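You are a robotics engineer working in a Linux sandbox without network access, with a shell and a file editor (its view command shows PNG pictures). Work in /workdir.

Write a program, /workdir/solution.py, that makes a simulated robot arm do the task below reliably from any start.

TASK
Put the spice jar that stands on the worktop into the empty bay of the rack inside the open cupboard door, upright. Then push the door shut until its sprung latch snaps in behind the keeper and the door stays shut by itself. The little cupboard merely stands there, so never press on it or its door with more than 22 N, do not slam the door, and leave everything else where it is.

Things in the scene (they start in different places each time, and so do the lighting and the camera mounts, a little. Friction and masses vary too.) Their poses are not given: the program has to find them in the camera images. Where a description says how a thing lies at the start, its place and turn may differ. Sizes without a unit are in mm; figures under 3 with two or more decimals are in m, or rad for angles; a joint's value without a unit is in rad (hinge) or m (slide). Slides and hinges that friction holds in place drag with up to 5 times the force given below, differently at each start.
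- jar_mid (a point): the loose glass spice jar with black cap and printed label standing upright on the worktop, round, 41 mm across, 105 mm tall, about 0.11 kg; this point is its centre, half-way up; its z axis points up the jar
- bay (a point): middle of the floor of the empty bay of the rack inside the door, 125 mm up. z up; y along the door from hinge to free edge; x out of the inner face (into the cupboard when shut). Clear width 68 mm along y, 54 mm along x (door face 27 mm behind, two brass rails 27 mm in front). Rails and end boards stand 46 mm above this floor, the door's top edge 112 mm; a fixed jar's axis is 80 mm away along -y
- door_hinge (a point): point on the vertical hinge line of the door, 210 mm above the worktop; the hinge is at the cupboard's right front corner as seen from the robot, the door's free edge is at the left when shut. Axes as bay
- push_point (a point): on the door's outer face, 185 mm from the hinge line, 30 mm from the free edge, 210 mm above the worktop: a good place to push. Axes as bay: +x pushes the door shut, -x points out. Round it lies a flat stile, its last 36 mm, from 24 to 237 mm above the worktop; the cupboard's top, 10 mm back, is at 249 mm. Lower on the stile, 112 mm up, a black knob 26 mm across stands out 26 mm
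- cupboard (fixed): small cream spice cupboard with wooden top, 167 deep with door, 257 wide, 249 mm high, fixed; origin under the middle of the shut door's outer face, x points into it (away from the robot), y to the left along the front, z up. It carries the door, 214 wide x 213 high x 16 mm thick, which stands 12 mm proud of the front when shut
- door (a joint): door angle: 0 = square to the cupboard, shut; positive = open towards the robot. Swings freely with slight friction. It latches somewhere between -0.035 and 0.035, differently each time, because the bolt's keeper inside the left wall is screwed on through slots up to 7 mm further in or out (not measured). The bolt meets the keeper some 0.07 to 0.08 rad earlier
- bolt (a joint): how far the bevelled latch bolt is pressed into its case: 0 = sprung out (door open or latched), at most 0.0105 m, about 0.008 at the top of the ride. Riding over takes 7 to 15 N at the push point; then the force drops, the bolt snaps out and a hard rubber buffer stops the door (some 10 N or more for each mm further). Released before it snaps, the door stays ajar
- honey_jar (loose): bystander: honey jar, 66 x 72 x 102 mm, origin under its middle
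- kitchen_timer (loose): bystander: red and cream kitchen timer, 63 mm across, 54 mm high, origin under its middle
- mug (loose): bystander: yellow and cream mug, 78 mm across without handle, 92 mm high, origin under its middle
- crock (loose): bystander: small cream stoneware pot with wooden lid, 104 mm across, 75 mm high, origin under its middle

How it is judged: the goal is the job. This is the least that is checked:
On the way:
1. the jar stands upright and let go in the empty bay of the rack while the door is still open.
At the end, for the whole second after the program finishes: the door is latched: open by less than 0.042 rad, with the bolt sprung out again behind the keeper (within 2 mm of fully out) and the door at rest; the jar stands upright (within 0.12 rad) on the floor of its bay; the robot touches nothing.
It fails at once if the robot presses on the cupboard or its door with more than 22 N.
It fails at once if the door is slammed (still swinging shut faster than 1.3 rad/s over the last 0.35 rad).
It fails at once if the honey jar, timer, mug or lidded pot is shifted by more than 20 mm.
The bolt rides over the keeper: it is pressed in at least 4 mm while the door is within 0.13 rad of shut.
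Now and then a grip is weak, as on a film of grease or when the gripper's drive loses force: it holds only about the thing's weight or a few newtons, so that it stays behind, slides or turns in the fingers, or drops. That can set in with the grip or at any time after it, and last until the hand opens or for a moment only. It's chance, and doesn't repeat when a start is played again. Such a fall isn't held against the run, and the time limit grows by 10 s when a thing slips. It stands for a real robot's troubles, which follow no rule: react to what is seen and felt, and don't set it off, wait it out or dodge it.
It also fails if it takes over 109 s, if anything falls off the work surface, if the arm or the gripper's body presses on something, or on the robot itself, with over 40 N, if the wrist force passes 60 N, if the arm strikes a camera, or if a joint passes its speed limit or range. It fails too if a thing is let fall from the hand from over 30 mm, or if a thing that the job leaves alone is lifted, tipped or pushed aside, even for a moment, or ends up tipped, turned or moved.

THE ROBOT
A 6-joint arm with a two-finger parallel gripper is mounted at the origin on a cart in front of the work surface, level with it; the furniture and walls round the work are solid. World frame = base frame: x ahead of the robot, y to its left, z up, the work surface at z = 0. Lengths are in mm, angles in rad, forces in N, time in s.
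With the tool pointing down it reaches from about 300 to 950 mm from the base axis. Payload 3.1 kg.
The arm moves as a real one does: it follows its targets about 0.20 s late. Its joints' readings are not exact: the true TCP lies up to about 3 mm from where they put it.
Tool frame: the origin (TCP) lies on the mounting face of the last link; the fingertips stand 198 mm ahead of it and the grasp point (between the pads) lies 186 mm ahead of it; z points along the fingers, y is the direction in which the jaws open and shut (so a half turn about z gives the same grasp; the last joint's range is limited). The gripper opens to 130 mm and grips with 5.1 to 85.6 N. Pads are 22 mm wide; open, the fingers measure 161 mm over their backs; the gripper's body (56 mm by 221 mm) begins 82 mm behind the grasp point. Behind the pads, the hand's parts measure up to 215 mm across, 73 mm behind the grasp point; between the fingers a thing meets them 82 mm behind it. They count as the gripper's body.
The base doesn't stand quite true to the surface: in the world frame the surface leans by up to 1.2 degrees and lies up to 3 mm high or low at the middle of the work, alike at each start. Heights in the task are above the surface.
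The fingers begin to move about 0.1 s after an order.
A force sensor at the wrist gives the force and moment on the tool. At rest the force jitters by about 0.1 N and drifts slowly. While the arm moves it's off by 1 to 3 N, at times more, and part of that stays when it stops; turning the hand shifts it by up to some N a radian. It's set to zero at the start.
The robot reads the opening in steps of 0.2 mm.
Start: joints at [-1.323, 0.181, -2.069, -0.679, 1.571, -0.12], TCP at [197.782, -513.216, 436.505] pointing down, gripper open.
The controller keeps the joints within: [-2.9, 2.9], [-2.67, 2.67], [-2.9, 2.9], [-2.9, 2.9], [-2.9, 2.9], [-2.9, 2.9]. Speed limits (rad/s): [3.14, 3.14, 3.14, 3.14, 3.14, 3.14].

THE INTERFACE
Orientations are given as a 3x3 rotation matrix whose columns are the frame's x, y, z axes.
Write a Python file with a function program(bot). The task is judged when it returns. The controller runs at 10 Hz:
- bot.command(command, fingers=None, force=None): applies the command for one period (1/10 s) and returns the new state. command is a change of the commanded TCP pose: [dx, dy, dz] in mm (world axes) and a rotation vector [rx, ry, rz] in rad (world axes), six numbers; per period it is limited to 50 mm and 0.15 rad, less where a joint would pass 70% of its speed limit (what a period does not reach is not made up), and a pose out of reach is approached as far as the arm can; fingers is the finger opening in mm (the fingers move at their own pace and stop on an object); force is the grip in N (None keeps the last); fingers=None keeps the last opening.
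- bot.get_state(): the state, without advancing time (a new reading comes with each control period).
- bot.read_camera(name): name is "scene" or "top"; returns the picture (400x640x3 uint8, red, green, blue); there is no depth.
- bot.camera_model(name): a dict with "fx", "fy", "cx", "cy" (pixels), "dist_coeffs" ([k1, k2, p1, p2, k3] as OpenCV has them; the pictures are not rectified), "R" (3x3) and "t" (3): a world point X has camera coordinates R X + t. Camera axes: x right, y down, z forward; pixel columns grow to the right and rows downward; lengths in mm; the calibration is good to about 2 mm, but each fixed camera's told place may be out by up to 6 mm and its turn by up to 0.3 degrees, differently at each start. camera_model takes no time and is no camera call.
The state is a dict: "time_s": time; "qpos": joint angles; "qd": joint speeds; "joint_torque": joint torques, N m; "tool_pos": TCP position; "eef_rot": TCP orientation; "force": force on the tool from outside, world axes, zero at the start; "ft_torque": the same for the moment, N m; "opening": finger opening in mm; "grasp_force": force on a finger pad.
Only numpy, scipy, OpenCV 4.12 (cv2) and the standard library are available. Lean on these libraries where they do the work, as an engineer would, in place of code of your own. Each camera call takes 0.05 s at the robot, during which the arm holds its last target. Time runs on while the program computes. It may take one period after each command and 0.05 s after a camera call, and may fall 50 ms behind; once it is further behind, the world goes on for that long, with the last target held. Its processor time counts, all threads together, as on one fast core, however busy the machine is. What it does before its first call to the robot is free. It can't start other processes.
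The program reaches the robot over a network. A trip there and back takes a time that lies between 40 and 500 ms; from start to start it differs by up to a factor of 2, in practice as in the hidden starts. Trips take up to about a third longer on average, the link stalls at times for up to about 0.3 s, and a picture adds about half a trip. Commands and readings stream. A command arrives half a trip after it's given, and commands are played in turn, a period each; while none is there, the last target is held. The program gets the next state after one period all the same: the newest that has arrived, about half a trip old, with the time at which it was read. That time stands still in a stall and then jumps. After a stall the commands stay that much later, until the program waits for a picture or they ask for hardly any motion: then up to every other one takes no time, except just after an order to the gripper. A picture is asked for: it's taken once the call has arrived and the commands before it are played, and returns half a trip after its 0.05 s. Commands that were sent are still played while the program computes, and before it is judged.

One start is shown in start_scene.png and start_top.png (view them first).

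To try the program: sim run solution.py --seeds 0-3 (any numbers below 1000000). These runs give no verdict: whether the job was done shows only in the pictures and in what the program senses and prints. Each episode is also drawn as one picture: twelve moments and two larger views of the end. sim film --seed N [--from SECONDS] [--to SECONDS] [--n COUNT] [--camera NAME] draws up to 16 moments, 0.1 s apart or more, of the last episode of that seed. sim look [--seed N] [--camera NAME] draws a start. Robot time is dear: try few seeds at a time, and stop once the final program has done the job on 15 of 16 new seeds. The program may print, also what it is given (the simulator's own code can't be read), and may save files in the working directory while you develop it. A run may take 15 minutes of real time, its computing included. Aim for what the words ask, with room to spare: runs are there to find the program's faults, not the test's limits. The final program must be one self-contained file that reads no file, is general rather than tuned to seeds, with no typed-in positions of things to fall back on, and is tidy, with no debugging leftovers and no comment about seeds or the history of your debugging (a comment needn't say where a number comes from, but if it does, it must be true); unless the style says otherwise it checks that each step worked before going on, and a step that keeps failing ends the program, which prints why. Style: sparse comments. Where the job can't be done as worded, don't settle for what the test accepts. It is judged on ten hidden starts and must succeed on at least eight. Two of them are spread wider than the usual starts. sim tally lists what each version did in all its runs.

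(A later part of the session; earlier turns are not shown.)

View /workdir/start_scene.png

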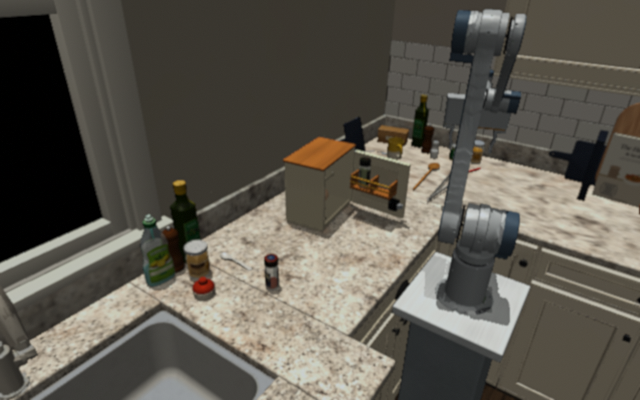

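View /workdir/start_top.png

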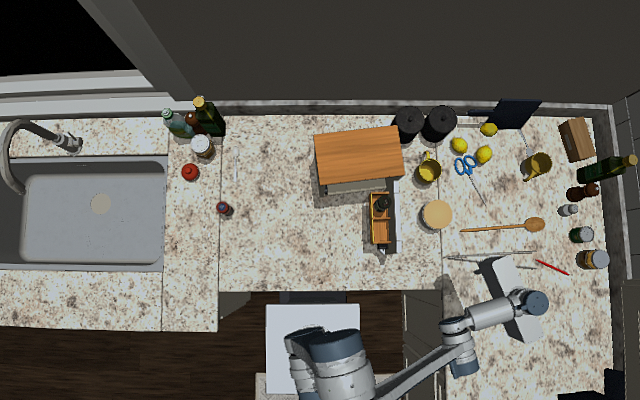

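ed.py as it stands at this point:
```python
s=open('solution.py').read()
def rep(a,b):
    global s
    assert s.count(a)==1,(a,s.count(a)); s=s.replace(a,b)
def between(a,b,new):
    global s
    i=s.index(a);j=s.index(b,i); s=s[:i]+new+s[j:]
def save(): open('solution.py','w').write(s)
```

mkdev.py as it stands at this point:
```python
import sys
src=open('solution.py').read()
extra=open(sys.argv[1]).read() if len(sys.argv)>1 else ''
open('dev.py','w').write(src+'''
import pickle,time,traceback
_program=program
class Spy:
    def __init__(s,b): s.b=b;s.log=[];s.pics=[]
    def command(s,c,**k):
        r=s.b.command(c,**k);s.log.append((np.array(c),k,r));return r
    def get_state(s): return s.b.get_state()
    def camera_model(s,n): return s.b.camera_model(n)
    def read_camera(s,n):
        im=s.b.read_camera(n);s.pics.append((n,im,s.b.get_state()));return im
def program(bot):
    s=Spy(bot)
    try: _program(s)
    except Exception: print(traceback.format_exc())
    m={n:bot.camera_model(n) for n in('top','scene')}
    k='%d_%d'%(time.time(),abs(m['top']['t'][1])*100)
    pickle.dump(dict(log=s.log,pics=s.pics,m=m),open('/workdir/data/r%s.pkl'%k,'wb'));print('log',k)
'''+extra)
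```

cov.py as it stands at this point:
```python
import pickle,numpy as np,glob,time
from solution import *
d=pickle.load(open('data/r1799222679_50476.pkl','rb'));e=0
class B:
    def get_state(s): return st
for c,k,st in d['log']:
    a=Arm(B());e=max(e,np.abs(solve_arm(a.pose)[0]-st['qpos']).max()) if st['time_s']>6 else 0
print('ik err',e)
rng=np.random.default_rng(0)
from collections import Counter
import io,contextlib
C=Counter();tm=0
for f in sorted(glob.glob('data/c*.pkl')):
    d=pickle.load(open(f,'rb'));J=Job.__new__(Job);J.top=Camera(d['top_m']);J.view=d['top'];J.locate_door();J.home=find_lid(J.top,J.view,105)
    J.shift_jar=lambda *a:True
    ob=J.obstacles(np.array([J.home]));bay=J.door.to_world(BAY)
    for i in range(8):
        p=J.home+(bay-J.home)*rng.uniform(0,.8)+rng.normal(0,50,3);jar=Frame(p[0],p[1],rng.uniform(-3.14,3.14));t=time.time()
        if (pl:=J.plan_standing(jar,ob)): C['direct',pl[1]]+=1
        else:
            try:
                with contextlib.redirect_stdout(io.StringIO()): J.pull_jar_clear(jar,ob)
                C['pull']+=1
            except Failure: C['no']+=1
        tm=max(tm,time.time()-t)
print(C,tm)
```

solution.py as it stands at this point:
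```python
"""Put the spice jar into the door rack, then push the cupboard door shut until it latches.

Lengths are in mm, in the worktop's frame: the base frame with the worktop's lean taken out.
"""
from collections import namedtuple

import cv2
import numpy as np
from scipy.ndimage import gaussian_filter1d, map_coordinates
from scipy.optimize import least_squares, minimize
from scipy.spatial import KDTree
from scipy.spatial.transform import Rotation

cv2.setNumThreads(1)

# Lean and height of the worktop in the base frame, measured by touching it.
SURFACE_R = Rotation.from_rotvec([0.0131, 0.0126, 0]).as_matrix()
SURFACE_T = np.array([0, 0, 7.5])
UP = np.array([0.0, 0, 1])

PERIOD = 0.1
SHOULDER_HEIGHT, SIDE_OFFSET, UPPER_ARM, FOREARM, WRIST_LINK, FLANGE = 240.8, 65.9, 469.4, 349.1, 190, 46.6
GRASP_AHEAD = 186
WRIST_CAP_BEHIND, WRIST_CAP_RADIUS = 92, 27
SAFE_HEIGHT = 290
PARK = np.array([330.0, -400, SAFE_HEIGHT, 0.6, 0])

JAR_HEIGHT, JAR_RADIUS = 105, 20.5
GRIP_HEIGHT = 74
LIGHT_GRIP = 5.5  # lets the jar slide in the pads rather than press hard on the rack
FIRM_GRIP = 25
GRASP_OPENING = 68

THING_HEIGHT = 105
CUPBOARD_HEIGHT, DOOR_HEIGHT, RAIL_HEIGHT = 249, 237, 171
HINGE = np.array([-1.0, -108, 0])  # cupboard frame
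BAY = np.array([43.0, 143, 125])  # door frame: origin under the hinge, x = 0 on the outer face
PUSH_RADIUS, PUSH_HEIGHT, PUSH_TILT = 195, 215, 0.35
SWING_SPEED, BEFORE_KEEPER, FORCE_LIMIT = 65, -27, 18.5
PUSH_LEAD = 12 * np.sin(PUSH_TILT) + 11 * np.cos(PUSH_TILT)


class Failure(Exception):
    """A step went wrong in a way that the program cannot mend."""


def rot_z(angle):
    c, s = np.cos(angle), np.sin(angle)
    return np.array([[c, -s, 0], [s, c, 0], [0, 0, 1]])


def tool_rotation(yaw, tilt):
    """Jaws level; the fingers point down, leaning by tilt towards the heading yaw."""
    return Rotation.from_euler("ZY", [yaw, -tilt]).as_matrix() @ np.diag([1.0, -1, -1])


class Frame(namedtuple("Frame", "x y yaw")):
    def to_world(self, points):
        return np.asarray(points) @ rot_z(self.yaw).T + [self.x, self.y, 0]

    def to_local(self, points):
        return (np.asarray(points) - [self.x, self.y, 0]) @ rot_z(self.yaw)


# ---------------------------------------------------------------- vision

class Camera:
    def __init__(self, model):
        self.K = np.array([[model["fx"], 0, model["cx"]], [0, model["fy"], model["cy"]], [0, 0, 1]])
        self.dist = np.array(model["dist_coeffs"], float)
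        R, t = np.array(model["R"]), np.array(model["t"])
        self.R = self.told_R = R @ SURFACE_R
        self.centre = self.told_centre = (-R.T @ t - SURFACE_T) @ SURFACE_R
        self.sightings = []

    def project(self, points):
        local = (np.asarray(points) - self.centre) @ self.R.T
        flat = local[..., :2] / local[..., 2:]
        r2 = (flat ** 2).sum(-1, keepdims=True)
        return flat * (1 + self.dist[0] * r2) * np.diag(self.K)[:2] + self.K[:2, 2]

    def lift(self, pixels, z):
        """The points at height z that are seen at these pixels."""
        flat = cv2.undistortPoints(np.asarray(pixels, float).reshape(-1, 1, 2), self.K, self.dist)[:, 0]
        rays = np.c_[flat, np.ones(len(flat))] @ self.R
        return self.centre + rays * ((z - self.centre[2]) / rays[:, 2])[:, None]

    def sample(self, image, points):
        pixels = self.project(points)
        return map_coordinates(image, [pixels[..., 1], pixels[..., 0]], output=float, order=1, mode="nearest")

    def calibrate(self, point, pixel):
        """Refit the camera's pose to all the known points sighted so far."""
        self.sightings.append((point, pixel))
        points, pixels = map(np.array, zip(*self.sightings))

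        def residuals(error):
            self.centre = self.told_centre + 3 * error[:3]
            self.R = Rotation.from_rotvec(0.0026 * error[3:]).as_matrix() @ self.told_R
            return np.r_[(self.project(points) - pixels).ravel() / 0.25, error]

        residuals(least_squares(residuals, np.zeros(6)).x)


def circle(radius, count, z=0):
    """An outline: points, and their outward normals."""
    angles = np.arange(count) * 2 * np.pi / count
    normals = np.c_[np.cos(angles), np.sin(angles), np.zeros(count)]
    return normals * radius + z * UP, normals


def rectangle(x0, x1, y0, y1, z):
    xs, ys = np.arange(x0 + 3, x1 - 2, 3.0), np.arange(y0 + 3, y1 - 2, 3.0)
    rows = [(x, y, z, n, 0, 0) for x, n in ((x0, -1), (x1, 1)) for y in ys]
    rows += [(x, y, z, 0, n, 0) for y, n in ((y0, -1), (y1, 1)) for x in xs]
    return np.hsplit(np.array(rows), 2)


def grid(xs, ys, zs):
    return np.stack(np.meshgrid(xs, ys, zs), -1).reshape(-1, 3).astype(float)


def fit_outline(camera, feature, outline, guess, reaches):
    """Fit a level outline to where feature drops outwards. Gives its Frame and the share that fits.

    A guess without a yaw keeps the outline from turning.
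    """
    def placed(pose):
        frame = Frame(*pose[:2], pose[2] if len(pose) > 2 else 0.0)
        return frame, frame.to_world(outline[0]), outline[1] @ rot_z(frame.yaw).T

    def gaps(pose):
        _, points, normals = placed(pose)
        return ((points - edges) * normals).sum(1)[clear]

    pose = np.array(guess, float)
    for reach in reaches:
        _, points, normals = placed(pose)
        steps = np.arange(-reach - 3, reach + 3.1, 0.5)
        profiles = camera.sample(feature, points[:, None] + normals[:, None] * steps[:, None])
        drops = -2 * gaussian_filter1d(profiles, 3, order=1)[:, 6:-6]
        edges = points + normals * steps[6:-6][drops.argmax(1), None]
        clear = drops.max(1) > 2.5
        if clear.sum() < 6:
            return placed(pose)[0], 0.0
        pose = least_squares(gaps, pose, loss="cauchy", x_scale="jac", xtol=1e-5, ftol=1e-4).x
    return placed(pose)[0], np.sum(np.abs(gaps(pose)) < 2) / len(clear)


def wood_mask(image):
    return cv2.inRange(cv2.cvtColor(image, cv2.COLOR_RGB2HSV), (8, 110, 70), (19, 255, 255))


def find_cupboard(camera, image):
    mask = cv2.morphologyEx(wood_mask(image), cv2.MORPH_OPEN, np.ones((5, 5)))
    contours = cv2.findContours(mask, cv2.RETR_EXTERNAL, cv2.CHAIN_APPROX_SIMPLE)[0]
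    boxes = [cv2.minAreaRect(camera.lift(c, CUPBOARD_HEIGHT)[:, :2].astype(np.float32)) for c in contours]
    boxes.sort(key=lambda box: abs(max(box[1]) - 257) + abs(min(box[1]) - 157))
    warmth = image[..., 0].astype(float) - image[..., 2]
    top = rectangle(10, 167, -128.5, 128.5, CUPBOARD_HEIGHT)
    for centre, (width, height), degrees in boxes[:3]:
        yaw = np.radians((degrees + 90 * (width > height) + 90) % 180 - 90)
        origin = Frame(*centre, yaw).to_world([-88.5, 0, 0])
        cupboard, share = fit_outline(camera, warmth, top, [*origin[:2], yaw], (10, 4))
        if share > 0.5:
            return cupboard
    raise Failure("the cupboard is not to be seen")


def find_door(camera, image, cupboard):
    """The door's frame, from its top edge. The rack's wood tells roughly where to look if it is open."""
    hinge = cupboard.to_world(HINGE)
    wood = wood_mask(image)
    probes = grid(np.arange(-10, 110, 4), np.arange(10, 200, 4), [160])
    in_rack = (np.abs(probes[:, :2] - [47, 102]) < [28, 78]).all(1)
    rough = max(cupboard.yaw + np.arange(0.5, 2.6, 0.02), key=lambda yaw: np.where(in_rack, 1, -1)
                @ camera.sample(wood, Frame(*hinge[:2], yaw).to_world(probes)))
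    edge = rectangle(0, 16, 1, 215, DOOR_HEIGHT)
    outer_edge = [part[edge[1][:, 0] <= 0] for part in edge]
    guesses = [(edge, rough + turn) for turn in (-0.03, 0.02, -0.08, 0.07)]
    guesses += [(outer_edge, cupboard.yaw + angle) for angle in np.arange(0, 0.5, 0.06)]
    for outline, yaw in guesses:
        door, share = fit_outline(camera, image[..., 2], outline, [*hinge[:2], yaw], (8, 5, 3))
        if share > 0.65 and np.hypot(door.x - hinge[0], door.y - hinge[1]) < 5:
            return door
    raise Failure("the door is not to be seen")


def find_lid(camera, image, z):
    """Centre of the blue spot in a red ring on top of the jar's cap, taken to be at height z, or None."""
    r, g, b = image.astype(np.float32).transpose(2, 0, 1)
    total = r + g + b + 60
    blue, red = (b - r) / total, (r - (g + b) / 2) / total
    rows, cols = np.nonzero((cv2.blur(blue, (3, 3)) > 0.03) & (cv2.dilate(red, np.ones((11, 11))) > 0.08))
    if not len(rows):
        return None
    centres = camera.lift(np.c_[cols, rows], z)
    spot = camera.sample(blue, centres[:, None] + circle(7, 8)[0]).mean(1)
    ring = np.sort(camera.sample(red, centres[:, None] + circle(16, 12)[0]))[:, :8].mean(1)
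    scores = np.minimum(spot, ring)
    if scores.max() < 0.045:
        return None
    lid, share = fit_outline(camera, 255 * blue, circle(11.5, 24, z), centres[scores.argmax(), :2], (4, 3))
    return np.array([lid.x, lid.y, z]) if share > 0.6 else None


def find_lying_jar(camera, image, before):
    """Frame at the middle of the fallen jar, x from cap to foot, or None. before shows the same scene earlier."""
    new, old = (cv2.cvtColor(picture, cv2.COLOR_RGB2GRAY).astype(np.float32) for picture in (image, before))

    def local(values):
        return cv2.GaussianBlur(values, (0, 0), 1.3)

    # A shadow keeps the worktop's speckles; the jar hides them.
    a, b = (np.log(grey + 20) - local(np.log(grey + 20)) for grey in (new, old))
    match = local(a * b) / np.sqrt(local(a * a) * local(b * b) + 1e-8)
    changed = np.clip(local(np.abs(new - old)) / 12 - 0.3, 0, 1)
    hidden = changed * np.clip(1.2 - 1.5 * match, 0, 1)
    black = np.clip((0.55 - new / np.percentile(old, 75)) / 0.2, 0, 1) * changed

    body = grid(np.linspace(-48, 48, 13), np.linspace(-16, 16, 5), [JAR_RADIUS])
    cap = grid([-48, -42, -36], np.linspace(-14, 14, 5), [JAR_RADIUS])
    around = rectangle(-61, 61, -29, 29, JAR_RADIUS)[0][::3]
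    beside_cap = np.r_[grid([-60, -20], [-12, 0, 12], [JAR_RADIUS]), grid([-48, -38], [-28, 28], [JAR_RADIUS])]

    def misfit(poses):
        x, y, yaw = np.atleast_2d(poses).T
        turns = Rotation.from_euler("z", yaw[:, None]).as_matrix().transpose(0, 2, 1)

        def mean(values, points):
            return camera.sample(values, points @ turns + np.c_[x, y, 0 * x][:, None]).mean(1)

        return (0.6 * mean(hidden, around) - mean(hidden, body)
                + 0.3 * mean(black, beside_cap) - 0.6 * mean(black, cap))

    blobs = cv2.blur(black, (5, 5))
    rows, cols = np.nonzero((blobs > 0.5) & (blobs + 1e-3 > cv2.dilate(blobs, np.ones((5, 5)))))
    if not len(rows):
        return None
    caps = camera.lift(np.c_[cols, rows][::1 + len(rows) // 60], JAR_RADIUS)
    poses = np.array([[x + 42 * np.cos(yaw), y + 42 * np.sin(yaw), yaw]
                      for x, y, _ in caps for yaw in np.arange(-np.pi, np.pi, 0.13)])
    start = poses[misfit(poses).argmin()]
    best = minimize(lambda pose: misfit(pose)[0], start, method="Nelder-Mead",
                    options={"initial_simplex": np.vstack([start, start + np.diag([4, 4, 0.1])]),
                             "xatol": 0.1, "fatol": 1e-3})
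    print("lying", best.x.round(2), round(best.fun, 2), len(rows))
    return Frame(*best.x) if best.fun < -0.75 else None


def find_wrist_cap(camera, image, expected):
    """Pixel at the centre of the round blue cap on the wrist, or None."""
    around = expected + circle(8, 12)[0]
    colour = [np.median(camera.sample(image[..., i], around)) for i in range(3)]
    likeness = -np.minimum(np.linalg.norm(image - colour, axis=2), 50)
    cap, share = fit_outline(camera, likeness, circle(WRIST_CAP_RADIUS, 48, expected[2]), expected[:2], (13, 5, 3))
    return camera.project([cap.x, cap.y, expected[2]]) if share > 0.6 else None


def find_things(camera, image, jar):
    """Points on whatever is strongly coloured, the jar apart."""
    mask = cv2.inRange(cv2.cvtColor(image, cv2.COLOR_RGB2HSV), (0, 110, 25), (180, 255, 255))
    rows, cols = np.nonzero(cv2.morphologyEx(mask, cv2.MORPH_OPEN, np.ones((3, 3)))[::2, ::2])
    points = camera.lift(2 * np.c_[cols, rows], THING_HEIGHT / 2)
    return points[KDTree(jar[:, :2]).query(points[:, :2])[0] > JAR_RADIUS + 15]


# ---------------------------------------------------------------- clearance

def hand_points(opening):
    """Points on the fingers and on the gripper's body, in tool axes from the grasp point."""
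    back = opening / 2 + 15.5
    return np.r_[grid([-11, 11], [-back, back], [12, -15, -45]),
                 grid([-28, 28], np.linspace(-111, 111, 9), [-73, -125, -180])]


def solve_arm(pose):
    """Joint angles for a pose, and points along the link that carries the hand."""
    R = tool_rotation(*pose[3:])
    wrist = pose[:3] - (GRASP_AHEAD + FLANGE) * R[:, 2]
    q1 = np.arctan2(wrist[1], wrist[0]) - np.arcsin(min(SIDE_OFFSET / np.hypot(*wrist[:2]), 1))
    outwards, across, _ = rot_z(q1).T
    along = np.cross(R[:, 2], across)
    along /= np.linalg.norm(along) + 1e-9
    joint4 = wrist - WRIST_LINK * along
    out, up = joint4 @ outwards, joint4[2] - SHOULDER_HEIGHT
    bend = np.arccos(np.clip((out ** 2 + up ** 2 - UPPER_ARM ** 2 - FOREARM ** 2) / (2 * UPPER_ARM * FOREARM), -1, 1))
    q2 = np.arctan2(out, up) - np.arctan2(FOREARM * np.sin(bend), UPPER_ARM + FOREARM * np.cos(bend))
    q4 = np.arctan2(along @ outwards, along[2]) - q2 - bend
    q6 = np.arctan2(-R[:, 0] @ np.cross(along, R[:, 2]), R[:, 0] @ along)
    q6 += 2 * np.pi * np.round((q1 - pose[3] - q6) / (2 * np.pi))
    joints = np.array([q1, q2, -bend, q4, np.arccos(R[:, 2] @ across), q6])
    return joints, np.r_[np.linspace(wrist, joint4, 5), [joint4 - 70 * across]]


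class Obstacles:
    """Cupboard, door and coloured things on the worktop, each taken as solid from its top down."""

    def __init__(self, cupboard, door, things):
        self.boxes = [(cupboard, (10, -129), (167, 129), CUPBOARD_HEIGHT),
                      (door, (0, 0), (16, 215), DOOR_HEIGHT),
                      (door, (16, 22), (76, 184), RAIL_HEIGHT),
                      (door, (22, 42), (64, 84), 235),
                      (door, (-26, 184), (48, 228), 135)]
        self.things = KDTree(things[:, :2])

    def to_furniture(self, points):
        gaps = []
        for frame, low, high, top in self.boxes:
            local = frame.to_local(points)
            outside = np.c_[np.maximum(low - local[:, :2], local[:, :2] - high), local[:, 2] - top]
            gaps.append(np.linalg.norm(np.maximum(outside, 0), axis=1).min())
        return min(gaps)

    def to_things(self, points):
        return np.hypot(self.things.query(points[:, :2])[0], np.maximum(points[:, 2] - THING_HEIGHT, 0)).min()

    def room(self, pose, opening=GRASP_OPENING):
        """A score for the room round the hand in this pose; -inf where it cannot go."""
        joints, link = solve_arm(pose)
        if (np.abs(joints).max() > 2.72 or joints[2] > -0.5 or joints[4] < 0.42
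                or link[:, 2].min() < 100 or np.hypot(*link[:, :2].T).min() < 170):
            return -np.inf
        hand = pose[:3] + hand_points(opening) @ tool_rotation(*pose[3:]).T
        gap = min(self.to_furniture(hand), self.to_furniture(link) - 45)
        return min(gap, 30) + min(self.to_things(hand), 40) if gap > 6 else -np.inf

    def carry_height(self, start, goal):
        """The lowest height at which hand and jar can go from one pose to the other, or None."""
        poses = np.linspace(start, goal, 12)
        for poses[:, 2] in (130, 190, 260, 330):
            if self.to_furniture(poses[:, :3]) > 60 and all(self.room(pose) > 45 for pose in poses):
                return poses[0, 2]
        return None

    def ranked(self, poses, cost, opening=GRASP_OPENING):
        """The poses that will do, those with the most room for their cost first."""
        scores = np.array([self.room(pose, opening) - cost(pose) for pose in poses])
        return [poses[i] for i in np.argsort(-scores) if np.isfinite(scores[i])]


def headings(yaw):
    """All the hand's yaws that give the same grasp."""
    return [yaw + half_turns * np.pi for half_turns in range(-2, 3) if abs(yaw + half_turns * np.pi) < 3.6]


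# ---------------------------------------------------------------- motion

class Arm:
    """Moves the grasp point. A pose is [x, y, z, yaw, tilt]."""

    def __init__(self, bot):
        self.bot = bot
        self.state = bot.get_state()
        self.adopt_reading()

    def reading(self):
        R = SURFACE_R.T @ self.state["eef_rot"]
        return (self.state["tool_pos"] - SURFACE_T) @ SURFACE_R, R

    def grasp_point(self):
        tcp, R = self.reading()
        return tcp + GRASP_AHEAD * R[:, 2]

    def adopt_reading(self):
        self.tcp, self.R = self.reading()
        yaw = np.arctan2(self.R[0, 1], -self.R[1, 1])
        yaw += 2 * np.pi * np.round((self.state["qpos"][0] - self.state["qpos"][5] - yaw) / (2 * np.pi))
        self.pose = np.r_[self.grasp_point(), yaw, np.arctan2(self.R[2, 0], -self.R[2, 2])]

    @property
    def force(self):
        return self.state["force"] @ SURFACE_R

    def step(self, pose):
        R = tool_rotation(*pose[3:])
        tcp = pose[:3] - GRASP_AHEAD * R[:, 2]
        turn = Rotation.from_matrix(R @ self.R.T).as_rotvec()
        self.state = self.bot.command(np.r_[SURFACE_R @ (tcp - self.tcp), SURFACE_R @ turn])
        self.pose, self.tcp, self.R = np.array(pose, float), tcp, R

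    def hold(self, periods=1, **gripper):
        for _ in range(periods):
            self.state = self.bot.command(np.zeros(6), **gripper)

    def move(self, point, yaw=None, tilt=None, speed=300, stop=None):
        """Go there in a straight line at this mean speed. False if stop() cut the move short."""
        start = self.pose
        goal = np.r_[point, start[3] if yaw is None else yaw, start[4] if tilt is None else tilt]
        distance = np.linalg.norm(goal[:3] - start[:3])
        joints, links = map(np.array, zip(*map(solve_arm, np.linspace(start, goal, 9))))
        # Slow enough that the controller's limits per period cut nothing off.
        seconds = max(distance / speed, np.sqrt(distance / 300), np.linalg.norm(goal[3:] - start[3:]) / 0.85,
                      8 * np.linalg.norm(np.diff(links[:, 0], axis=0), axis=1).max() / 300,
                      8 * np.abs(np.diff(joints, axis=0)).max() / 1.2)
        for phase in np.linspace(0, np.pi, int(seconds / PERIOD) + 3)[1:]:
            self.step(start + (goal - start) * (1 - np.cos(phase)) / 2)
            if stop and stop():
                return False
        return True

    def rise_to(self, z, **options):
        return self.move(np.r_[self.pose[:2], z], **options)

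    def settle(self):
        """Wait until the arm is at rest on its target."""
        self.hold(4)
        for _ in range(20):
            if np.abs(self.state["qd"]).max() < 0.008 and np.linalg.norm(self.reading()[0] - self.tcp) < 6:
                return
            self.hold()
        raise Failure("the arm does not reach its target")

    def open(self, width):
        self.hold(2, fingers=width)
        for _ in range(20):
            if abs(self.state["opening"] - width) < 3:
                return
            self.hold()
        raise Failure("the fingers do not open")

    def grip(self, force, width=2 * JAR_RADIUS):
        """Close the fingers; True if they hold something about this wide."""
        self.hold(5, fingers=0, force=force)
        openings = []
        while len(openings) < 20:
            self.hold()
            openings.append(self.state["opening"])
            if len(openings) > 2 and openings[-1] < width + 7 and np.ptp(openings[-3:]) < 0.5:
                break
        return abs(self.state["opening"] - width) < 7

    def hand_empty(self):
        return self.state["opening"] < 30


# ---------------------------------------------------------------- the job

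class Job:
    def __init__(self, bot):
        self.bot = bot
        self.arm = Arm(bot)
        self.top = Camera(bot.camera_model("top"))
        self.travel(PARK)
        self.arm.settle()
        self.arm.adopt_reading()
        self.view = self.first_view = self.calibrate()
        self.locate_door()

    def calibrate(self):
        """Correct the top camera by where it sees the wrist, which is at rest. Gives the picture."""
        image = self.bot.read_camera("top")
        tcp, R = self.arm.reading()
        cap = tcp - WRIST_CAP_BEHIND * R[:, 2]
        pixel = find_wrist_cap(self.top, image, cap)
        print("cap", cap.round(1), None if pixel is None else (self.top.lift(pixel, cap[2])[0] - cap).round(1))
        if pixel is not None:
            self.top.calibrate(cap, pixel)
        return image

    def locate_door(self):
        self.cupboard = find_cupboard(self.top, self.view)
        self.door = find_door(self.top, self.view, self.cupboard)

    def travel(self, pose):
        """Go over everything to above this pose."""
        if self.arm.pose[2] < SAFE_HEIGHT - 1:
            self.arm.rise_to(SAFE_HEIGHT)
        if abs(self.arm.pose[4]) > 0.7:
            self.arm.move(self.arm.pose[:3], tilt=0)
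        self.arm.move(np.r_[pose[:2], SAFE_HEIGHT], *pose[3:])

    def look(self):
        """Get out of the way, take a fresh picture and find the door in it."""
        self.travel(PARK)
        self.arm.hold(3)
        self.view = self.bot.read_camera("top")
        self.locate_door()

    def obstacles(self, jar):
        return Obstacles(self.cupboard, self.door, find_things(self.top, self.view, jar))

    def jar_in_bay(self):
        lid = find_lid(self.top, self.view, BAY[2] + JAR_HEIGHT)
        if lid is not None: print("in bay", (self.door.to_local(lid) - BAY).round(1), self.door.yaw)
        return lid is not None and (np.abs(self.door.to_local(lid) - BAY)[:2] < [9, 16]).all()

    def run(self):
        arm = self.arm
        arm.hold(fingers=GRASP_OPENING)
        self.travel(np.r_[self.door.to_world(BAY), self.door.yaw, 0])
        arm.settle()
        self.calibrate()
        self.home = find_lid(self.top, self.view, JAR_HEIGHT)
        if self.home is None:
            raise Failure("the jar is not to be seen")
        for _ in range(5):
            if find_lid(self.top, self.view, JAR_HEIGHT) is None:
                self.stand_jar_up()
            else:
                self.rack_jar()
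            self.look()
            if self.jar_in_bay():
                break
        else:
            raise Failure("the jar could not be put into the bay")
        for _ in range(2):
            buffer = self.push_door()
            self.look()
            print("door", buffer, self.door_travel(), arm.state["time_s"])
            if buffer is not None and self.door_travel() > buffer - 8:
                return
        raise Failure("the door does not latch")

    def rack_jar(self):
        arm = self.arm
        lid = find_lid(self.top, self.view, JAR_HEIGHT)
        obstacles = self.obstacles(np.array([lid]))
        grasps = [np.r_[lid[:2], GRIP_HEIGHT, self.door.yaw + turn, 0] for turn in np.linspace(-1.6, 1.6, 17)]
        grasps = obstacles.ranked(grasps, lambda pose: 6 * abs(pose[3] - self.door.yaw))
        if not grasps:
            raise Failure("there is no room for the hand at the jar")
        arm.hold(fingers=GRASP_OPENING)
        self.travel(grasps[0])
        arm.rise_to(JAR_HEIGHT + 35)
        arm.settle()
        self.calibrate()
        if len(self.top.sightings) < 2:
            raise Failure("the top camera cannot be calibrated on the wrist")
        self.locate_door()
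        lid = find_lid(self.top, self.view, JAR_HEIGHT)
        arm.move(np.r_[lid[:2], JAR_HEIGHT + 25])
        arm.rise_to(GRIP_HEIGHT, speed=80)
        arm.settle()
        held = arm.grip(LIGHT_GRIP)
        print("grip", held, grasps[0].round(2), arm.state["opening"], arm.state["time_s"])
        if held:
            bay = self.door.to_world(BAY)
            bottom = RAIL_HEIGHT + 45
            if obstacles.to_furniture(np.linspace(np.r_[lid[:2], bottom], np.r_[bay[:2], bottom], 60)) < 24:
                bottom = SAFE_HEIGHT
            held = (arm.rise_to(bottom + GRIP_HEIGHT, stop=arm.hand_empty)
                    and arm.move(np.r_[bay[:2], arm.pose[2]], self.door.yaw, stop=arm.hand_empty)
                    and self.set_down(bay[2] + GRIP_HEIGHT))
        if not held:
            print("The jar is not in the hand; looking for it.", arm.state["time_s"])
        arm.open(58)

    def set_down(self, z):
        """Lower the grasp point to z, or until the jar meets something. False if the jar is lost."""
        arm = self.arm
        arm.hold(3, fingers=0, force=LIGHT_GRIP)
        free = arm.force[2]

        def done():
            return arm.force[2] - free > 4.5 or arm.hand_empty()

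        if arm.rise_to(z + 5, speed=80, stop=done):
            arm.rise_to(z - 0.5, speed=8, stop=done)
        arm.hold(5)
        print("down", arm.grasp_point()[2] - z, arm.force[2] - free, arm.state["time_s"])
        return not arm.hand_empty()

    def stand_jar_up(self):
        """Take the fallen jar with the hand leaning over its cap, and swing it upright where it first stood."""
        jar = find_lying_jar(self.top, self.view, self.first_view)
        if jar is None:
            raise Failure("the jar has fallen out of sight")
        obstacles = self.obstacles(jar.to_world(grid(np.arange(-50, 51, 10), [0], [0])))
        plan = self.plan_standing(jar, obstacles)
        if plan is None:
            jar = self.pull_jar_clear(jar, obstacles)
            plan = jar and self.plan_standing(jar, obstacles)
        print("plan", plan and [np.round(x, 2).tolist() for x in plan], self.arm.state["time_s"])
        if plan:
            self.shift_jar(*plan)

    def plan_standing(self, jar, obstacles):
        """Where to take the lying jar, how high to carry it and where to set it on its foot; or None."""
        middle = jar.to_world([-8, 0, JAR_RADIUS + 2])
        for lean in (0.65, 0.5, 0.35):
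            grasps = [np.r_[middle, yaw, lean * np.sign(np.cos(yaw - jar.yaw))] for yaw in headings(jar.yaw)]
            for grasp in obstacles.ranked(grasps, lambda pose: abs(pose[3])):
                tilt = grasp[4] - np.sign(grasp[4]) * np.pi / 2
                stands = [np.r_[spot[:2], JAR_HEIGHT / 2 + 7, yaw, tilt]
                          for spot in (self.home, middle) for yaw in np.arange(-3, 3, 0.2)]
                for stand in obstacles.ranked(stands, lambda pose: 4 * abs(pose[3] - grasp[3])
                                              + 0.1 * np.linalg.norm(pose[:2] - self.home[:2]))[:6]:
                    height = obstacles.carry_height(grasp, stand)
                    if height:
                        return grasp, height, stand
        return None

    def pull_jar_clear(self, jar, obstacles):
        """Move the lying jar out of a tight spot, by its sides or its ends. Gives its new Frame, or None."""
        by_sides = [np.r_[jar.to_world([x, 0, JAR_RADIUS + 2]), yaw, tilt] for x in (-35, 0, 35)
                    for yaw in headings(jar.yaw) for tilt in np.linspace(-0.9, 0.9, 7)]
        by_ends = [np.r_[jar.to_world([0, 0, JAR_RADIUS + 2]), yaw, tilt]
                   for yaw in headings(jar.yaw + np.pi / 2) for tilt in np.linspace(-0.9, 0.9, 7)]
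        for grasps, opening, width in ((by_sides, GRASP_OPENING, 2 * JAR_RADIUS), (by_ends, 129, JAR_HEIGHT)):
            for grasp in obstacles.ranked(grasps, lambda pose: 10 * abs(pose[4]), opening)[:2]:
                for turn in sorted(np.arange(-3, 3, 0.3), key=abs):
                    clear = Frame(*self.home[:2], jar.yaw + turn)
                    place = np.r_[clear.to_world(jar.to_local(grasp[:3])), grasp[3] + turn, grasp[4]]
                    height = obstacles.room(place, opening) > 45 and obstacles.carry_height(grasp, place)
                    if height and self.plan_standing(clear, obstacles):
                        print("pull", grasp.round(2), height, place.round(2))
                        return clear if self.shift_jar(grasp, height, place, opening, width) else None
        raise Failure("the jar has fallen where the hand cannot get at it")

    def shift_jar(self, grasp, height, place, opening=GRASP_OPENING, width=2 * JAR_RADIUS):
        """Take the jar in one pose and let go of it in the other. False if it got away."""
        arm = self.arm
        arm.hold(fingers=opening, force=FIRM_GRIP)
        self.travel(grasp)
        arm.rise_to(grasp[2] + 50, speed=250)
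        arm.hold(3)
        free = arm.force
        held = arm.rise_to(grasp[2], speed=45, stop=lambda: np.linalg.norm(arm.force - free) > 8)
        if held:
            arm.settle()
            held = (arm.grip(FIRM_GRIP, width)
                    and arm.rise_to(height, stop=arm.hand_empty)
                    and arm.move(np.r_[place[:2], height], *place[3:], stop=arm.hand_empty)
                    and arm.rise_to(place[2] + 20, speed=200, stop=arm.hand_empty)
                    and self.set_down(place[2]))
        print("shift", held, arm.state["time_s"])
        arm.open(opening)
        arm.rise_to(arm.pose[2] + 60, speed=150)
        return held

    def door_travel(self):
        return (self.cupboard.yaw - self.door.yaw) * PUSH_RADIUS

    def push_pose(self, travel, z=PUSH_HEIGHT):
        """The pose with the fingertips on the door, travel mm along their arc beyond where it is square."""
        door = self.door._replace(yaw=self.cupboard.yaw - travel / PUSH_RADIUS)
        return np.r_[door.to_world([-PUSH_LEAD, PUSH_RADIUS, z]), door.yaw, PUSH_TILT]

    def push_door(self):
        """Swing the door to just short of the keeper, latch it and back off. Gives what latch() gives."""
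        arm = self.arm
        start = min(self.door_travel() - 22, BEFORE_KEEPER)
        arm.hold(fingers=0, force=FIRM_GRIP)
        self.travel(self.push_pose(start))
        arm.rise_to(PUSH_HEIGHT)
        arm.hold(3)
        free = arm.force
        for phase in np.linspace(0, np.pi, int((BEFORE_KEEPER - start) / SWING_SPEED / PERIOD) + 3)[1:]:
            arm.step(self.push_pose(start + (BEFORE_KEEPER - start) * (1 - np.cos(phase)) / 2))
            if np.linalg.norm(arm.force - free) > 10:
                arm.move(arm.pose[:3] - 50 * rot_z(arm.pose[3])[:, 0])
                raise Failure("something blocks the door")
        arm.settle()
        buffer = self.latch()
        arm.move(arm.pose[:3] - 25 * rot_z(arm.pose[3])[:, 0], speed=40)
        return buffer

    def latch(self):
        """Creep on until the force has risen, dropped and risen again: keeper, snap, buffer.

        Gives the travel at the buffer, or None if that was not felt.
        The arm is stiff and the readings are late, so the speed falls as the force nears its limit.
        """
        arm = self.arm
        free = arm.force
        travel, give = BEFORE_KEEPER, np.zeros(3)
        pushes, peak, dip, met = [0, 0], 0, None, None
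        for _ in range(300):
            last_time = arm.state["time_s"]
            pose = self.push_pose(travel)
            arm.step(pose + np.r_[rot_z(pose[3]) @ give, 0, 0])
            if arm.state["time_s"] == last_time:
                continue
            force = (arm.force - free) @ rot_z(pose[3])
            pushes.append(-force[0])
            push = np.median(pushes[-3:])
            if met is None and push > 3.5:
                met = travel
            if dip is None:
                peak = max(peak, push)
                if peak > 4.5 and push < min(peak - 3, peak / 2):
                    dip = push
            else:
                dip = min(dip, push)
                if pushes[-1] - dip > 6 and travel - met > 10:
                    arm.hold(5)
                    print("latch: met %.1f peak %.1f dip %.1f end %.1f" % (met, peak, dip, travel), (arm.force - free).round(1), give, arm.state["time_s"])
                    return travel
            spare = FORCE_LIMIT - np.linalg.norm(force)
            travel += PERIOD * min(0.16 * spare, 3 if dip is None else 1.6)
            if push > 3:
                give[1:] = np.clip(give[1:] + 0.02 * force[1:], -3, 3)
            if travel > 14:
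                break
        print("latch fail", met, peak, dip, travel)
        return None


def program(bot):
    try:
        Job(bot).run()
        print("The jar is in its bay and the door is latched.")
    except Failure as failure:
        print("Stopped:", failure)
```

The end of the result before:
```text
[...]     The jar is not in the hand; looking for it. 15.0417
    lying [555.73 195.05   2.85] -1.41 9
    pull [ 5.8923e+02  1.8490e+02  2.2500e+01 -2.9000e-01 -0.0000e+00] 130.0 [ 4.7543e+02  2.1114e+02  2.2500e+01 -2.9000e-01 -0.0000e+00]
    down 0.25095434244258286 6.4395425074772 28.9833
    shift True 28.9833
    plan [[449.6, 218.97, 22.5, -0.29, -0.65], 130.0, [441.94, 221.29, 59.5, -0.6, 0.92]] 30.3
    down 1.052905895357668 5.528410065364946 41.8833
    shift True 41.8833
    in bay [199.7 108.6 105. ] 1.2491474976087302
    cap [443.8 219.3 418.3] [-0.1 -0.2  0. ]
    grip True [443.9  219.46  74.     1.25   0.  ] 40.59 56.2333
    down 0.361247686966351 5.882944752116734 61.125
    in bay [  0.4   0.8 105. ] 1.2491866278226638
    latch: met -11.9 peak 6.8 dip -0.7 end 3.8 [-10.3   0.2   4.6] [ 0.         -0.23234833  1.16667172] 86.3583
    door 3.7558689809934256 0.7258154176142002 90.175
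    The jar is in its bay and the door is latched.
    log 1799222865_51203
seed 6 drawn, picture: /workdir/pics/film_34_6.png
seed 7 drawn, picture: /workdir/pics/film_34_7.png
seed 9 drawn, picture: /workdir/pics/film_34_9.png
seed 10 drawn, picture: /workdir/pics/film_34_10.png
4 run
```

```bash
cd /workdir; python3 - <<'E'
from ed import *
import re
i=s.index("# ---------------------------------------------------------------- the job")
import ed
ed.s=ed.s[:i]+'''# ---------------------------------------------------------------- the job

class Job:
    def __init__(self, bot):
        self.bot = bot
        self.arm = Arm(bot)
        self.top = Camera(bot.camera_model("top"))
        self.view = self.first_view = self.cupboard = self.door = self.home = None

    def run(self):
        self.survey()
        for _ in range(6):
            if find_lid(self.top, self.view, JAR_HEIGHT) is None:
                self.stand_jar_up()
            else:
                self.rack_jar()
            self.look()
            if self.jar_in_bay():
                break
            print("The jar is not in its bay yet; going for it again.")
        else:
            raise Failure("the jar could not be put into the bay")
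        # A second push may meet the buffer with no keeper before it, so it is slower.
        for creep in (CREEP_SPEED, BUFFER_SPEED):
            buffer = self.push_door(creep)
            if buffer is not None and self.arm.state["time_s"] > TIME_LIMIT - 6:
                print("The latch was felt; there is no time left to look at the door.")
                return
            self.look()
            if buffer is not None and self.door_travel() > buffer - 8:
                print("The jar is in its bay and the door is latched.")
                return
        raise Failure("the door was not felt to latch and seen to stay shut")

    # ------------------------------------------------------------ looking

    def survey(self):
        arm = self.arm
        arm.hold(fingers=GRASP_OPENING)
        arm.travel(PARK)
        arm.settle()
        arm.adopt_reading()
        self.view = self.first_view = self.calibrate()
        self.locate_door()
        arm.travel(np.r_[self.door.to_world(BAY), self.door.yaw, 0])
        arm.settle()
        self.calibrate()
        self.home = find_lid(self.top, self.view, JAR_HEIGHT)
        if self.home is None:
            raise Failure("the jar is not to be seen")

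    def calibrate(self):
        """Correct the top camera by where it sees the resting wrist. Gives the picture."""
        image = self.bot.read_camera("top")
        tcp, R = self.arm.reading()
        cap = tcp - WRIST_CAP_BEHIND * R[:, 2]
        pixel = find_wrist_cap(self.top, image, cap)
        if pixel is not None:
            self.top.calibrate(cap, pixel)
        return image

    def locate_door(self):
        self.cupboard = find_cupboard(self.top, self.view)
        self.door = find_door(self.top, self.view, self.cupboard)

    def look(self):
        """Get out of the way, take a fresh picture and find the door in it."""
        self.arm.travel(PARK)
        self.arm.hold(4)
        self.view = self.bot.read_camera("top")
        self.locate_door()

    def obstacles(self, jar):
        return Obstacles(self.cupboard, self.door, find_things(self.top, self.view, jar))

    def jar_in_bay(self):
        lid = find_lid(self.top, self.view, BAY[2] + JAR_HEIGHT)
        return lid is not None and (np.abs(self.door.to_local(lid) - BAY)[:2] < [10, 17]).all()

    # ------------------------------------------------------------ the jar

    def rack_jar(self):
        """Carry the standing jar to the bay and let go of it; gives up the try if it slips away."""
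        arm = self.arm
        lid = find_lid(self.top, self.view, JAR_HEIGHT)
        obstacles = self.obstacles(np.array([lid]))
        grasps = [np.r_[lid[:2], GRIP_HEIGHT, self.door.yaw + turn, 0] for turn in np.linspace(-1.6, 1.6, 17)]
        grasps = obstacles.ranked(grasps, lambda pose: 6 * abs(pose[3] - self.door.yaw))
        if not grasps:
            raise Failure("there is no room for the hand at the jar")
        arm.hold(fingers=GRASP_OPENING)
        arm.travel(grasps[0])
        arm.rise_to(JAR_HEIGHT + 35)
        arm.settle()
        self.calibrate()
        if len(self.top.sightings) < 2:
            raise Failure("the top camera cannot be calibrated on the wrist")
        self.locate_door()
        spot = self.top.lift(self.top.project(lid), JAR_HEIGHT)[0, :2]
        bay = self.door.to_world(BAY)
        arm.move(np.r_[spot, JAR_HEIGHT + 25])
        arm.rise_to(GRIP_HEIGHT, speed=80)
        arm.settle()

        # The jar's foot passes high enough to clear things even if the jar slides down in the pads.
        foot = RAIL_HEIGHT + 45
        if obstacles.to_furniture(np.linspace(np.r_[spot, foot], np.r_[bay[:2], foot], 60)) < 24:
            foot = SAFE_HEIGHT
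        carry, seated = foot + GRIP_HEIGHT, bay[2] + GRIP_HEIGHT
        if (arm.grip(LIGHT_GRIP) and arm.rise_to(carry, stop=arm.hand_empty)
                and arm.move(np.r_[bay[:2], carry], self.door.yaw, stop=arm.hand_empty)):
            touched = arm.set_down(seated)
            if touched is not None and touched > seated + 36:
                print("The jar met the rim of the bay; putting it back.")
                slid = touched - arm.pose[2]
                if (arm.rise_to(carry, stop=arm.hand_empty)
                        and arm.move(np.r_[spot, carry], grasps[0][3], stop=arm.hand_empty)
                        and arm.rise_to(GRIP_HEIGHT + 50, stop=arm.hand_empty)):
                    arm.set_down(max(GRIP_HEIGHT - slid - 8, 18))
        arm.open(58)

    def stand_jar_up(self):
        """Take the fallen jar with the hand leaning over its cap, and swing it upright on to a free spot."""
        jar = find_lying_jar(self.top, self.view, self.first_view)
        if jar is None:
            raise Failure("the jar has fallen out of sight")
        obstacles = self.obstacles(jar.to_world(grid(np.arange(-50, 51, 10), [0], [0])))
        plan = self.plan_standing(jar, obstacles)
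        if plan is None:
            pull, plan = self.plan_pulling(jar, obstacles)
            if not self.shift_jar(*pull):
                return
        self.shift_jar(*plan)

''' + s[s.index("    def plan_standing"):s.index("    def shift_jar")] + '''    def shift_jar(self, grasp, height, place, opening=GRASP_OPENING, width=2 * JAR_RADIUS):
        """Take the jar in one pose and let go of it in the other. False if it got away."""
        arm = self.arm
        arm.hold(fingers=opening, force=FIRM_GRIP)
        arm.travel(grasp)
        arm.rise_to(grasp[2] + 50, speed=250)
        arm.hold(3)
        free = arm.force
        held = arm.rise_to(grasp[2], speed=45, stop=lambda: np.linalg.norm(arm.force - free) > 8)
        if held:
            arm.settle()
            held = (arm.grip(FIRM_GRIP, width)
                    and arm.rise_to(height, stop=arm.hand_empty)
                    and arm.move(np.r_[place[:2], height], *place[3:], stop=arm.hand_empty)
                    and arm.rise_to(place[2] + 20, speed=200, stop=arm.hand_empty)
                    and arm.set_down(place[2]) is not None)
        arm.open(opening)
        arm.rise_to(arm.pose[2] + 60, speed=150)
        return held

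    # ------------------------------------------------------------ the door

    def door_travel(self):
        """The door's angle as mm along the fingertips' arc: 0 when square, negative when open."""
        return (self.cupboard.yaw - self.door.yaw) * PUSH_RADIUS

    def push_pose(self, travel):
        door = self.door._replace(yaw=self.cupboard.yaw - travel / PUSH_RADIUS)
        return np.r_[door.to_world([-PUSH_LEAD, PUSH_RADIUS, PUSH_HEIGHT]), min(door.yaw, PUSH_MAX_YAW), PUSH_TILT]

    def push_door(self, creep):
        """Swing the door to just short of the keeper, latch it and back off. Gives what latch() gives."""
        arm = self.arm
        start = min(self.door_travel() - 22, BEFORE_KEEPER)
        arm.hold(fingers=0, force=FIRM_GRIP)
        arm.travel(self.push_pose(start))
        arm.rise_to(PUSH_HEIGHT)
        arm.hold(3)
        free = arm.force
        for share in ease((BEFORE_KEEPER - start) / SWING_SPEED):
            arm.step(self.push_pose(start + (BEFORE_KEEPER - start) * share))
            if np.linalg.norm(arm.force - free) > 10:
                arm.move(arm.pose[:3] - 50 * rot_z(arm.pose[3])[:, 0])
                raise Failure("something blocks the door")
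        arm.settle()
        buffer = self.latch(creep)
        arm.move(arm.pose[:3] - 25 * rot_z(arm.pose[3])[:, 0], speed=40)
        arm.hold(3)
        return buffer

    def latch(self, creep):
        """Creep on until the force has risen, dropped and risen again: keeper, snap, buffer.

        Gives the travel at the buffer, or None if that was not felt. The arm is stiff and its
        readings come late, so it slows as the force nears the limit and yields to sideways force.
        """
        arm = self.arm
        free = arm.force
        travel, give = BEFORE_KEEPER, np.zeros(3)
        pushes, peak, dip, keeper = [0, 0], 0, None, None
        for _ in range(400):
            last_time = arm.state["time_s"]
            pose = self.push_pose(travel)
            arm.step(pose + np.r_[rot_z(pose[3]) @ give, 0, 0])
            if arm.state["time_s"] == last_time:
                continue
            force = (arm.force - free) @ rot_z(pose[3])
            pushes.append(-force[0])
            push = np.median(pushes[-3:])
            if keeper is None and push > 3.5:
                keeper = travel
            if dip is None:
                peak = max(peak, push)
                if peak > 4.5 and push < min(peak - 3, peak / 2):
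                    dip = push
            else:
                dip = min(dip, push)
                if pushes[-1] - dip > 6 and travel - keeper > 10:
                    arm.hold(5)
                    return travel
            spare = FORCE_LIMIT - np.linalg.norm(force)
            if spare < 0.7 or travel > PAST_BUFFER:
                break
            travel += PERIOD * min(0.16 * spare, creep if dip is None else BUFFER_SPEED)
            if push > 3:
                give[1:] = np.clip(give[1:] + 0.02 * force[1:], -3, 3)
        return None


def program(bot):
    try:
        Job(bot).run()
    except Failure as failure:
        print("Stopped:", failure)
'''
rep("    def pull_jar_clear(","    def plan_pulling(")
rep('"""Move the lying jar out of a tight spot, by its sides or its ends. Gives its new Frame, or None."""','"""A move that takes the lying jar out of a tight spot by its sides or ends, and one that stands it up."""')
between("                    if height and self.plan_standing","        raise Failure(\"the jar has fallen where",'''                    standing = height and self.plan_standing(clear, obstacles)
                    if standing:
                        return (grasp, height, place, opening, width), standing
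''')
rep('''        arm.settle()
        self.calibrate()
        if len(''','''        arm.settle()
        pixel = self.top.project(lid)
        self.calibrate()
        if len(''')
rep("self.top.lift(self.top.project(lid), JAR_HEIGHT)","self.top.lift(pixel, JAR_HEIGHT)")
rep('''    print("lying", best.x.round(2), round(best.fun, 2), len(rows))\n''','')
rep("SWING_SPEED, BEFORE_KEEPER, FORCE_LIMIT = 65, -27, 18.5\n","")
rep("PUSH_RADIUS, PUSH_HEIGHT, PUSH_TILT = 195, 215, 0.35","PUSH_RADIUS, PUSH_HEIGHT, PUSH_TILT, PUSH_MAX_YAW = 195, 215, 0.35, 1.3")
rep("np.cos(PUSH_TILT)\n","""np.cos(PUSH_TILT)  # fingertip corner ahead of the grasp point
BEFORE_KEEPER, PAST_BUFFER = -27, 15  # along the fingertips' arc, from where the door is square
SWING_SPEED, CREEP_SPEED, BUFFER_SPEED = 65, 3, 1.6
FORCE_LIMIT = 18.5
""")
rep("PERIOD = 0.1\n","PERIOD, TIME_LIMIT = 0.1, 109\n")
rep("(8, 110, 70)","(8, 110, 55)")
rep(".min() < 170","​.min() < 200".replace("\u200b",""))
rep('''        for phase in np.linspace(0, np.pi, int(seconds / PERIOD) + 3)[1:]:
            self.step(start + (goal - start) * (1 - np.cos(phase)) / 2)''','''        for share in ease(seconds):
            self.step(start + (goal - start) * share)''')
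rep("class Arm:",'''def ease(seconds):
    """Shares of a move, one for each period, that start and stop smoothly."""
    return (1 - np.cos(np.linspace(0, np.pi, int(seconds / PERIOD) + 3)[1:])) / 2


class Arm:''')
rep("    def settle(self):",'''    def travel(self, pose):
        """Go over everything to above this pose, with the hand upright on the way if the joints need it."""
        if self.pose[2] < SAFE_HEIGHT - 1:
            self.rise_to(SAFE_HEIGHT)
        goal = np.r_[pose[:2], SAFE_HEIGHT, pose[3:]]
        joints = np.array([solve_arm(between)[0] for between in np.linspace(self.pose, goal, 12)])
        if np.abs(joints).max() > 2.6 or joints[:, 4].min() < 0.6:
            self.move(self.pose[:3], tilt=0)
            self.move(goal[:3], goal[3])
        self.move(goal[:3], *goal[3:])

    def settle(self):''')
rep('''        return self.state["opening"] < 30
''','''        return self.state["opening"] < 30

    def set_down(self, z):
        """Lower the grasp point to z, or until the jar meets something.

        Gives the height at which it did, or None if the jar was lost.
        """
        self.hold(3, fingers=0, force=LIGHT_GRIP)
        free = self.force[2]

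        def done():
            return self.force[2] - free > 4.5 or self.hand_empty()

        if self.rise_to(z + 5, speed=80, stop=done):
            self.rise_to(z - 0.5, speed=8, stop=done)
        touched = self.grasp_point()[2]
        self.hold(5)
        return None if self.hand_empty() else touched
''')
save()
E
cat > tele.txt <<'E'

def _wrap(cls,name,f):
    o=getattr(cls,name)
    def w(s,*a,**k):
        r=o(s,*a,**k);f(s,r,a);return r
    setattr(cls,name,w)
_T=lambda a:round(a.state['time_s'],1)
_wrap(Arm,'grip',lambda s,r,a:print(_T(s),'grip',r,s.pose.round(2).tolist()))
_wrap(Arm,'set_down',lambda s,r,a:print(_T(s),'down',r and round(r-a[0],1),s.force.round(1)))
_wrap(Arm,'open',lambda s,r,a:print(_T(s),'open at z',s.pose[2].round()))
def _bay(s,r,a):
    l=find_lid(s.top,s.view,230);print(_T(s.arm),'bay',r,None if l is None else (s.door.to_local(l)-BAY)[:2].round(1),'door',round(s.door.yaw-s.cupboard.yaw,2),'sightings',len(s.top.sightings))
_wrap(Job,'jar_in_bay',_bay)
_wrap(Job,'latch',lambda s,r,a:print(_T(s.arm),'latch',r and round(r,1)))
_wrap(Job,'run',lambda s,r,a:print('door seen',round(s.door_travel(),1)))
E
cat > rim.txt <<'E'
_rj=Job.rack_jar
def rj(s):
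    first=not hasattr(s,'once');s.once=1
    BAY[0]+=11*first
    try:_rj(s)
    finally:BAY[0]-=11*first
Job.rack_jar=rj
E
sed -i 's/J.pull_jar_clear/J.plan_pulling/; s/r1799222679_50476/r1799222873_52056/' cov.py; python3 cov.py
cat tele.txt rim.txt > x.txt; python3 mkdev.py x.txt; sim run dev.py --seeds 11
```

```text
ik err 2.111432558970475
Counter({'pull': 54, ('direct', np.float64(130.0)): 51, 'no': 20, ('direct', np.float64(190.0)): 2, ('direct', np.float64(260.0)): 1}) 0.17323851585388184
seed 11: ran (68.69 s, 0.16 s of it while the program computed)
  peaks (forces smoothed over 0.04 s; joint_speed as a share of its limit): {'wrist_N': 12.55, 'joint_speed': 0.46}
  printed:
    12.5 grip True [479.39, 162.68, 74.0, 1.37, 0.0]
    16.4 down 40.6 [ 1.4  0.5 10.5]
    The jar met the rim of the bay; putting it back.
    21.3 down 14.6 [1.  2.3 7.8]
    21.9 open at z 34.0
    25.5 bay False [176.9  61.8] door 1.44 sightings 3
    The jar is not in its bay yet; going for it again.
    33.2 grip True [483.32, 182.73, 74.0, 1.27, 0.0]
    38.0 down 3.1 [-1.8  1.5 11.5]
    38.6 open at z 198.0
    41.2 bay True [ 0.4 -0.3] door 1.44 sightings 4
    62.6 latch -0.1
    The jar is in its bay and the door is latched.
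    door seen -4.1
    log 1799223115_52841
seed 11 drawn, picture: /workdir/pics/film_35_11.png
1 run
```

```bash
cd /workdir; sed -i 's/np.arccos(R\[:, 2\] @ across)/np.arccos(-R[:, 2] @ across)/' solution.py; python3 cov.py
cat > stress.py <<'E'
import pickle,numpy as np,glob
from solution import *
rng=np.random.default_rng(0);bad=0;W=np.zeros(2)
for f in sorted(glob.glob('data/c*.pkl')):
    d=pickle.load(open(f,'rb'));c=Camera(d['top_m']);im=d['top']
    def run(im):
        cu=find_cupboard(c,im);return find_door(c,im,cu).to_world(BAY),find_lid(c,im,105)
    a=run(im)
    for g in([.5]*3,[.7]*3,[1.25]*3,[1.1,1,.85],[.9,1,1.12],[.65,.6,.5]):
        try:
            b=run(np.clip(im*np.array(g)+rng.normal(0,2,im.shape),0,255).astype(np.uint8));W=np.maximum(W,[np.linalg.norm(x-y) for x,y in zip(a,b)])
        except Exception as e: print(f,g,e)
print(W)
E
python3 stress.py; python3 mkdev.py tele.txt; sim run dev.py --seeds 100-105 | grep -v drawn
```

```text
ik err 0.05960864117291731
Counter({'pull': 54, ('direct', np.float64(130.0)): 51, 'no': 20, ('direct', np.float64(190.0)): 2, ('direct', np.float64(260.0)): 1}) 0.18149828910827637
data/c1799221420476.pkl [0.65, 0.6, 0.5] unsupported operand type(s) for -: 'float' and 'NoneType'
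data/c1799221512445.pkl [1.1, 1, 0.85] unsupported operand type(s) for -: 'float' and 'NoneType'
data/c1799221512445.pkl [0.65, 0.6, 0.5] unsupported operand type(s) for -: 'float' and 'NoneType'
data/c1799221512528.pkl [1.1, 1, 0.85] unsupported operand type(s) for -: 'float' and 'NoneType'
data/c1799221512528.pkl [0.65, 0.6, 0.5] unsupported operand type(s) for -: 'float' and 'NoneType'
data/c1799221516858.pkl [1.1, 1, 0.85] unsupported operand type(s) for -: 'float' and 'NoneType'
data/c1799221516858.pkl [0.65, 0.6, 0.5] unsupported operand type(s) for -: 'float' and 'NoneType'
data/c1799221517370.pkl [1.1, 1, 0.85] unsupported operand type(s) for -: 'float' and 'NoneType'
data/c1799221517370.pkl [0.65, 0.6, 0.5] unsupported operand type(s) for -: 'float' and 'NoneType'
data/c1799221521433.pkl [1.1, 1, 0.85] unsupported operand type(s) for -: 'float' and 'NoneType'
data/c1799221521433.pkl [0.65, 0.6, 0.5] unsupported operand type(s) for -: 'float' and 'NoneType'
data/c1799221522166.pkl [1.1, 1, 0.85] unsupported operand type(s) for -: 'float' and 'NoneType'
data/c1799221522166.pkl [0.65, 0.6, 0.5] unsupported operand type(s) for -: 'float' and 'NoneType'
[0.51215501 0.22984686]
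seed 100: ran (50.29 s, 0.11 s of it while the program computed)
  peaks (forces smoothed over 0.04 s; joint_speed as a share of its limit): {'wrist_N': 11.42, 'joint_speed': 0.47}
  printed:
    12.1 grip True [494.54, 211.08, 74.0, 1.29, 0.0]
    17.1 down 2.5 [-0.9  2.   6.3]
    17.6 open at z 198.0
    19.9 bay True [0.4 1.8] door 1.46 sightings 3
    44.5 latch 10.5
    The jar is in its bay and the door is latched.
    door seen 6.3
    log 1799223202_51808
seed 101: ran (50.73 s, 0.21 s of it while the program computed)
  peaks (forces smoothed over 0.04 s; joint_speed as a share of its limit): {'wrist_N': 12.44, 'joint_speed': 0.45}
  printed:
    14.6 grip True [454.63, 308.18, 74.0, 1.58, 0.0]
    20.1 down 4.2 [-0.2 -0.9  3.1]
    20.9 open at z 198.0
    23.2 bay True [1.2 0.4] door 1.55 sightings 3
    44.9 latch 0.2
    The jar is in its bay and the door is latched.
    door seen -1.4
    log 1799223202_52719
seed 102: ran (50.33 s, 0.11 s of it while the program computed)
  peaks (forces smoothed over 0.04 s; joint_speed as a share of its limit): {'wrist_N': 13.34, 'joint_speed': 0.44}
  printed:
    12.9 grip True [405.92, 127.31, 74.0, 1.48, 0.0]
    17.9 down 3.6 [-0.6  0.4  4. ]
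    18.5 open at z 198.0
    20.8 bay True [0.5 1.3] door 1.55 sightings 3
    44.3 latch 6.3
    The jar is in its bay and the door is latched.
    door seen 2.9
    log 1799223198_51490
seed 103: ran (49.78 s, 0.16 s of it while the program computed)
  peaks (forces smoothed over 0.04 s; joint_speed as a share of its limit): {'wrist_N': 11.73, 'joint_speed': 0.43}
  printed:
    12.3 grip True [420.08, 172.7, 74.0, 1.59, 0.0]
    17.1 down 2.7 [-2.   0.5  5.1]
    17.6 open at z 198.0
    20.2 bay True [ 0.5 -0.4] door 1.46 sightings 3
    43.8 latch 7.4
    The jar is in its bay and the door is latched.
    door seen 5.4
    log 1799223201_53348
seed 104: ran (50.48 s, 0.1 s of it while the program computed)
  peaks (forces smoothed over 0.04 s; joint_speed as a share of its limit): {'wrist_N': 13.32, 'joint_speed': 0.46}
  printed:
    13.5 grip True [561.74, 198.81, 74.0, 1.31, 0.0]
    18.4 down 4.0 [-1.7  0.8  4.1]
    19.1 open at z 198.0
    21.6 bay True [0.8 1.5] door 1.44 sightings 3
    44.2 latch 2.8
    The jar is in its bay and the door is latched.
    door seen -1.1
    log 1799223250_50078
seed 105: ran (48.83 s, 0.17 s of it while the program computed)
  peaks (forces smoothed over 0.04 s; joint_speed as a share of its limit): {'wrist_N': 11.8, 'joint_speed': 0.44}
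  printed:
    13.0 grip True [393.97, 203.62, 74.0, 1.43, 0.0]
    17.7 down 5.5 [-2.5 -1.1 10.6]
    18.3 open at z 199.0
    20.9 bay True [ 0.4 -0.3] door 1.43 sightings 3
    42.7 latch 2.4
    The jar is in its bay and the door is latched.
    door seen -0.5
    log 1799223253_51140
6 run
```

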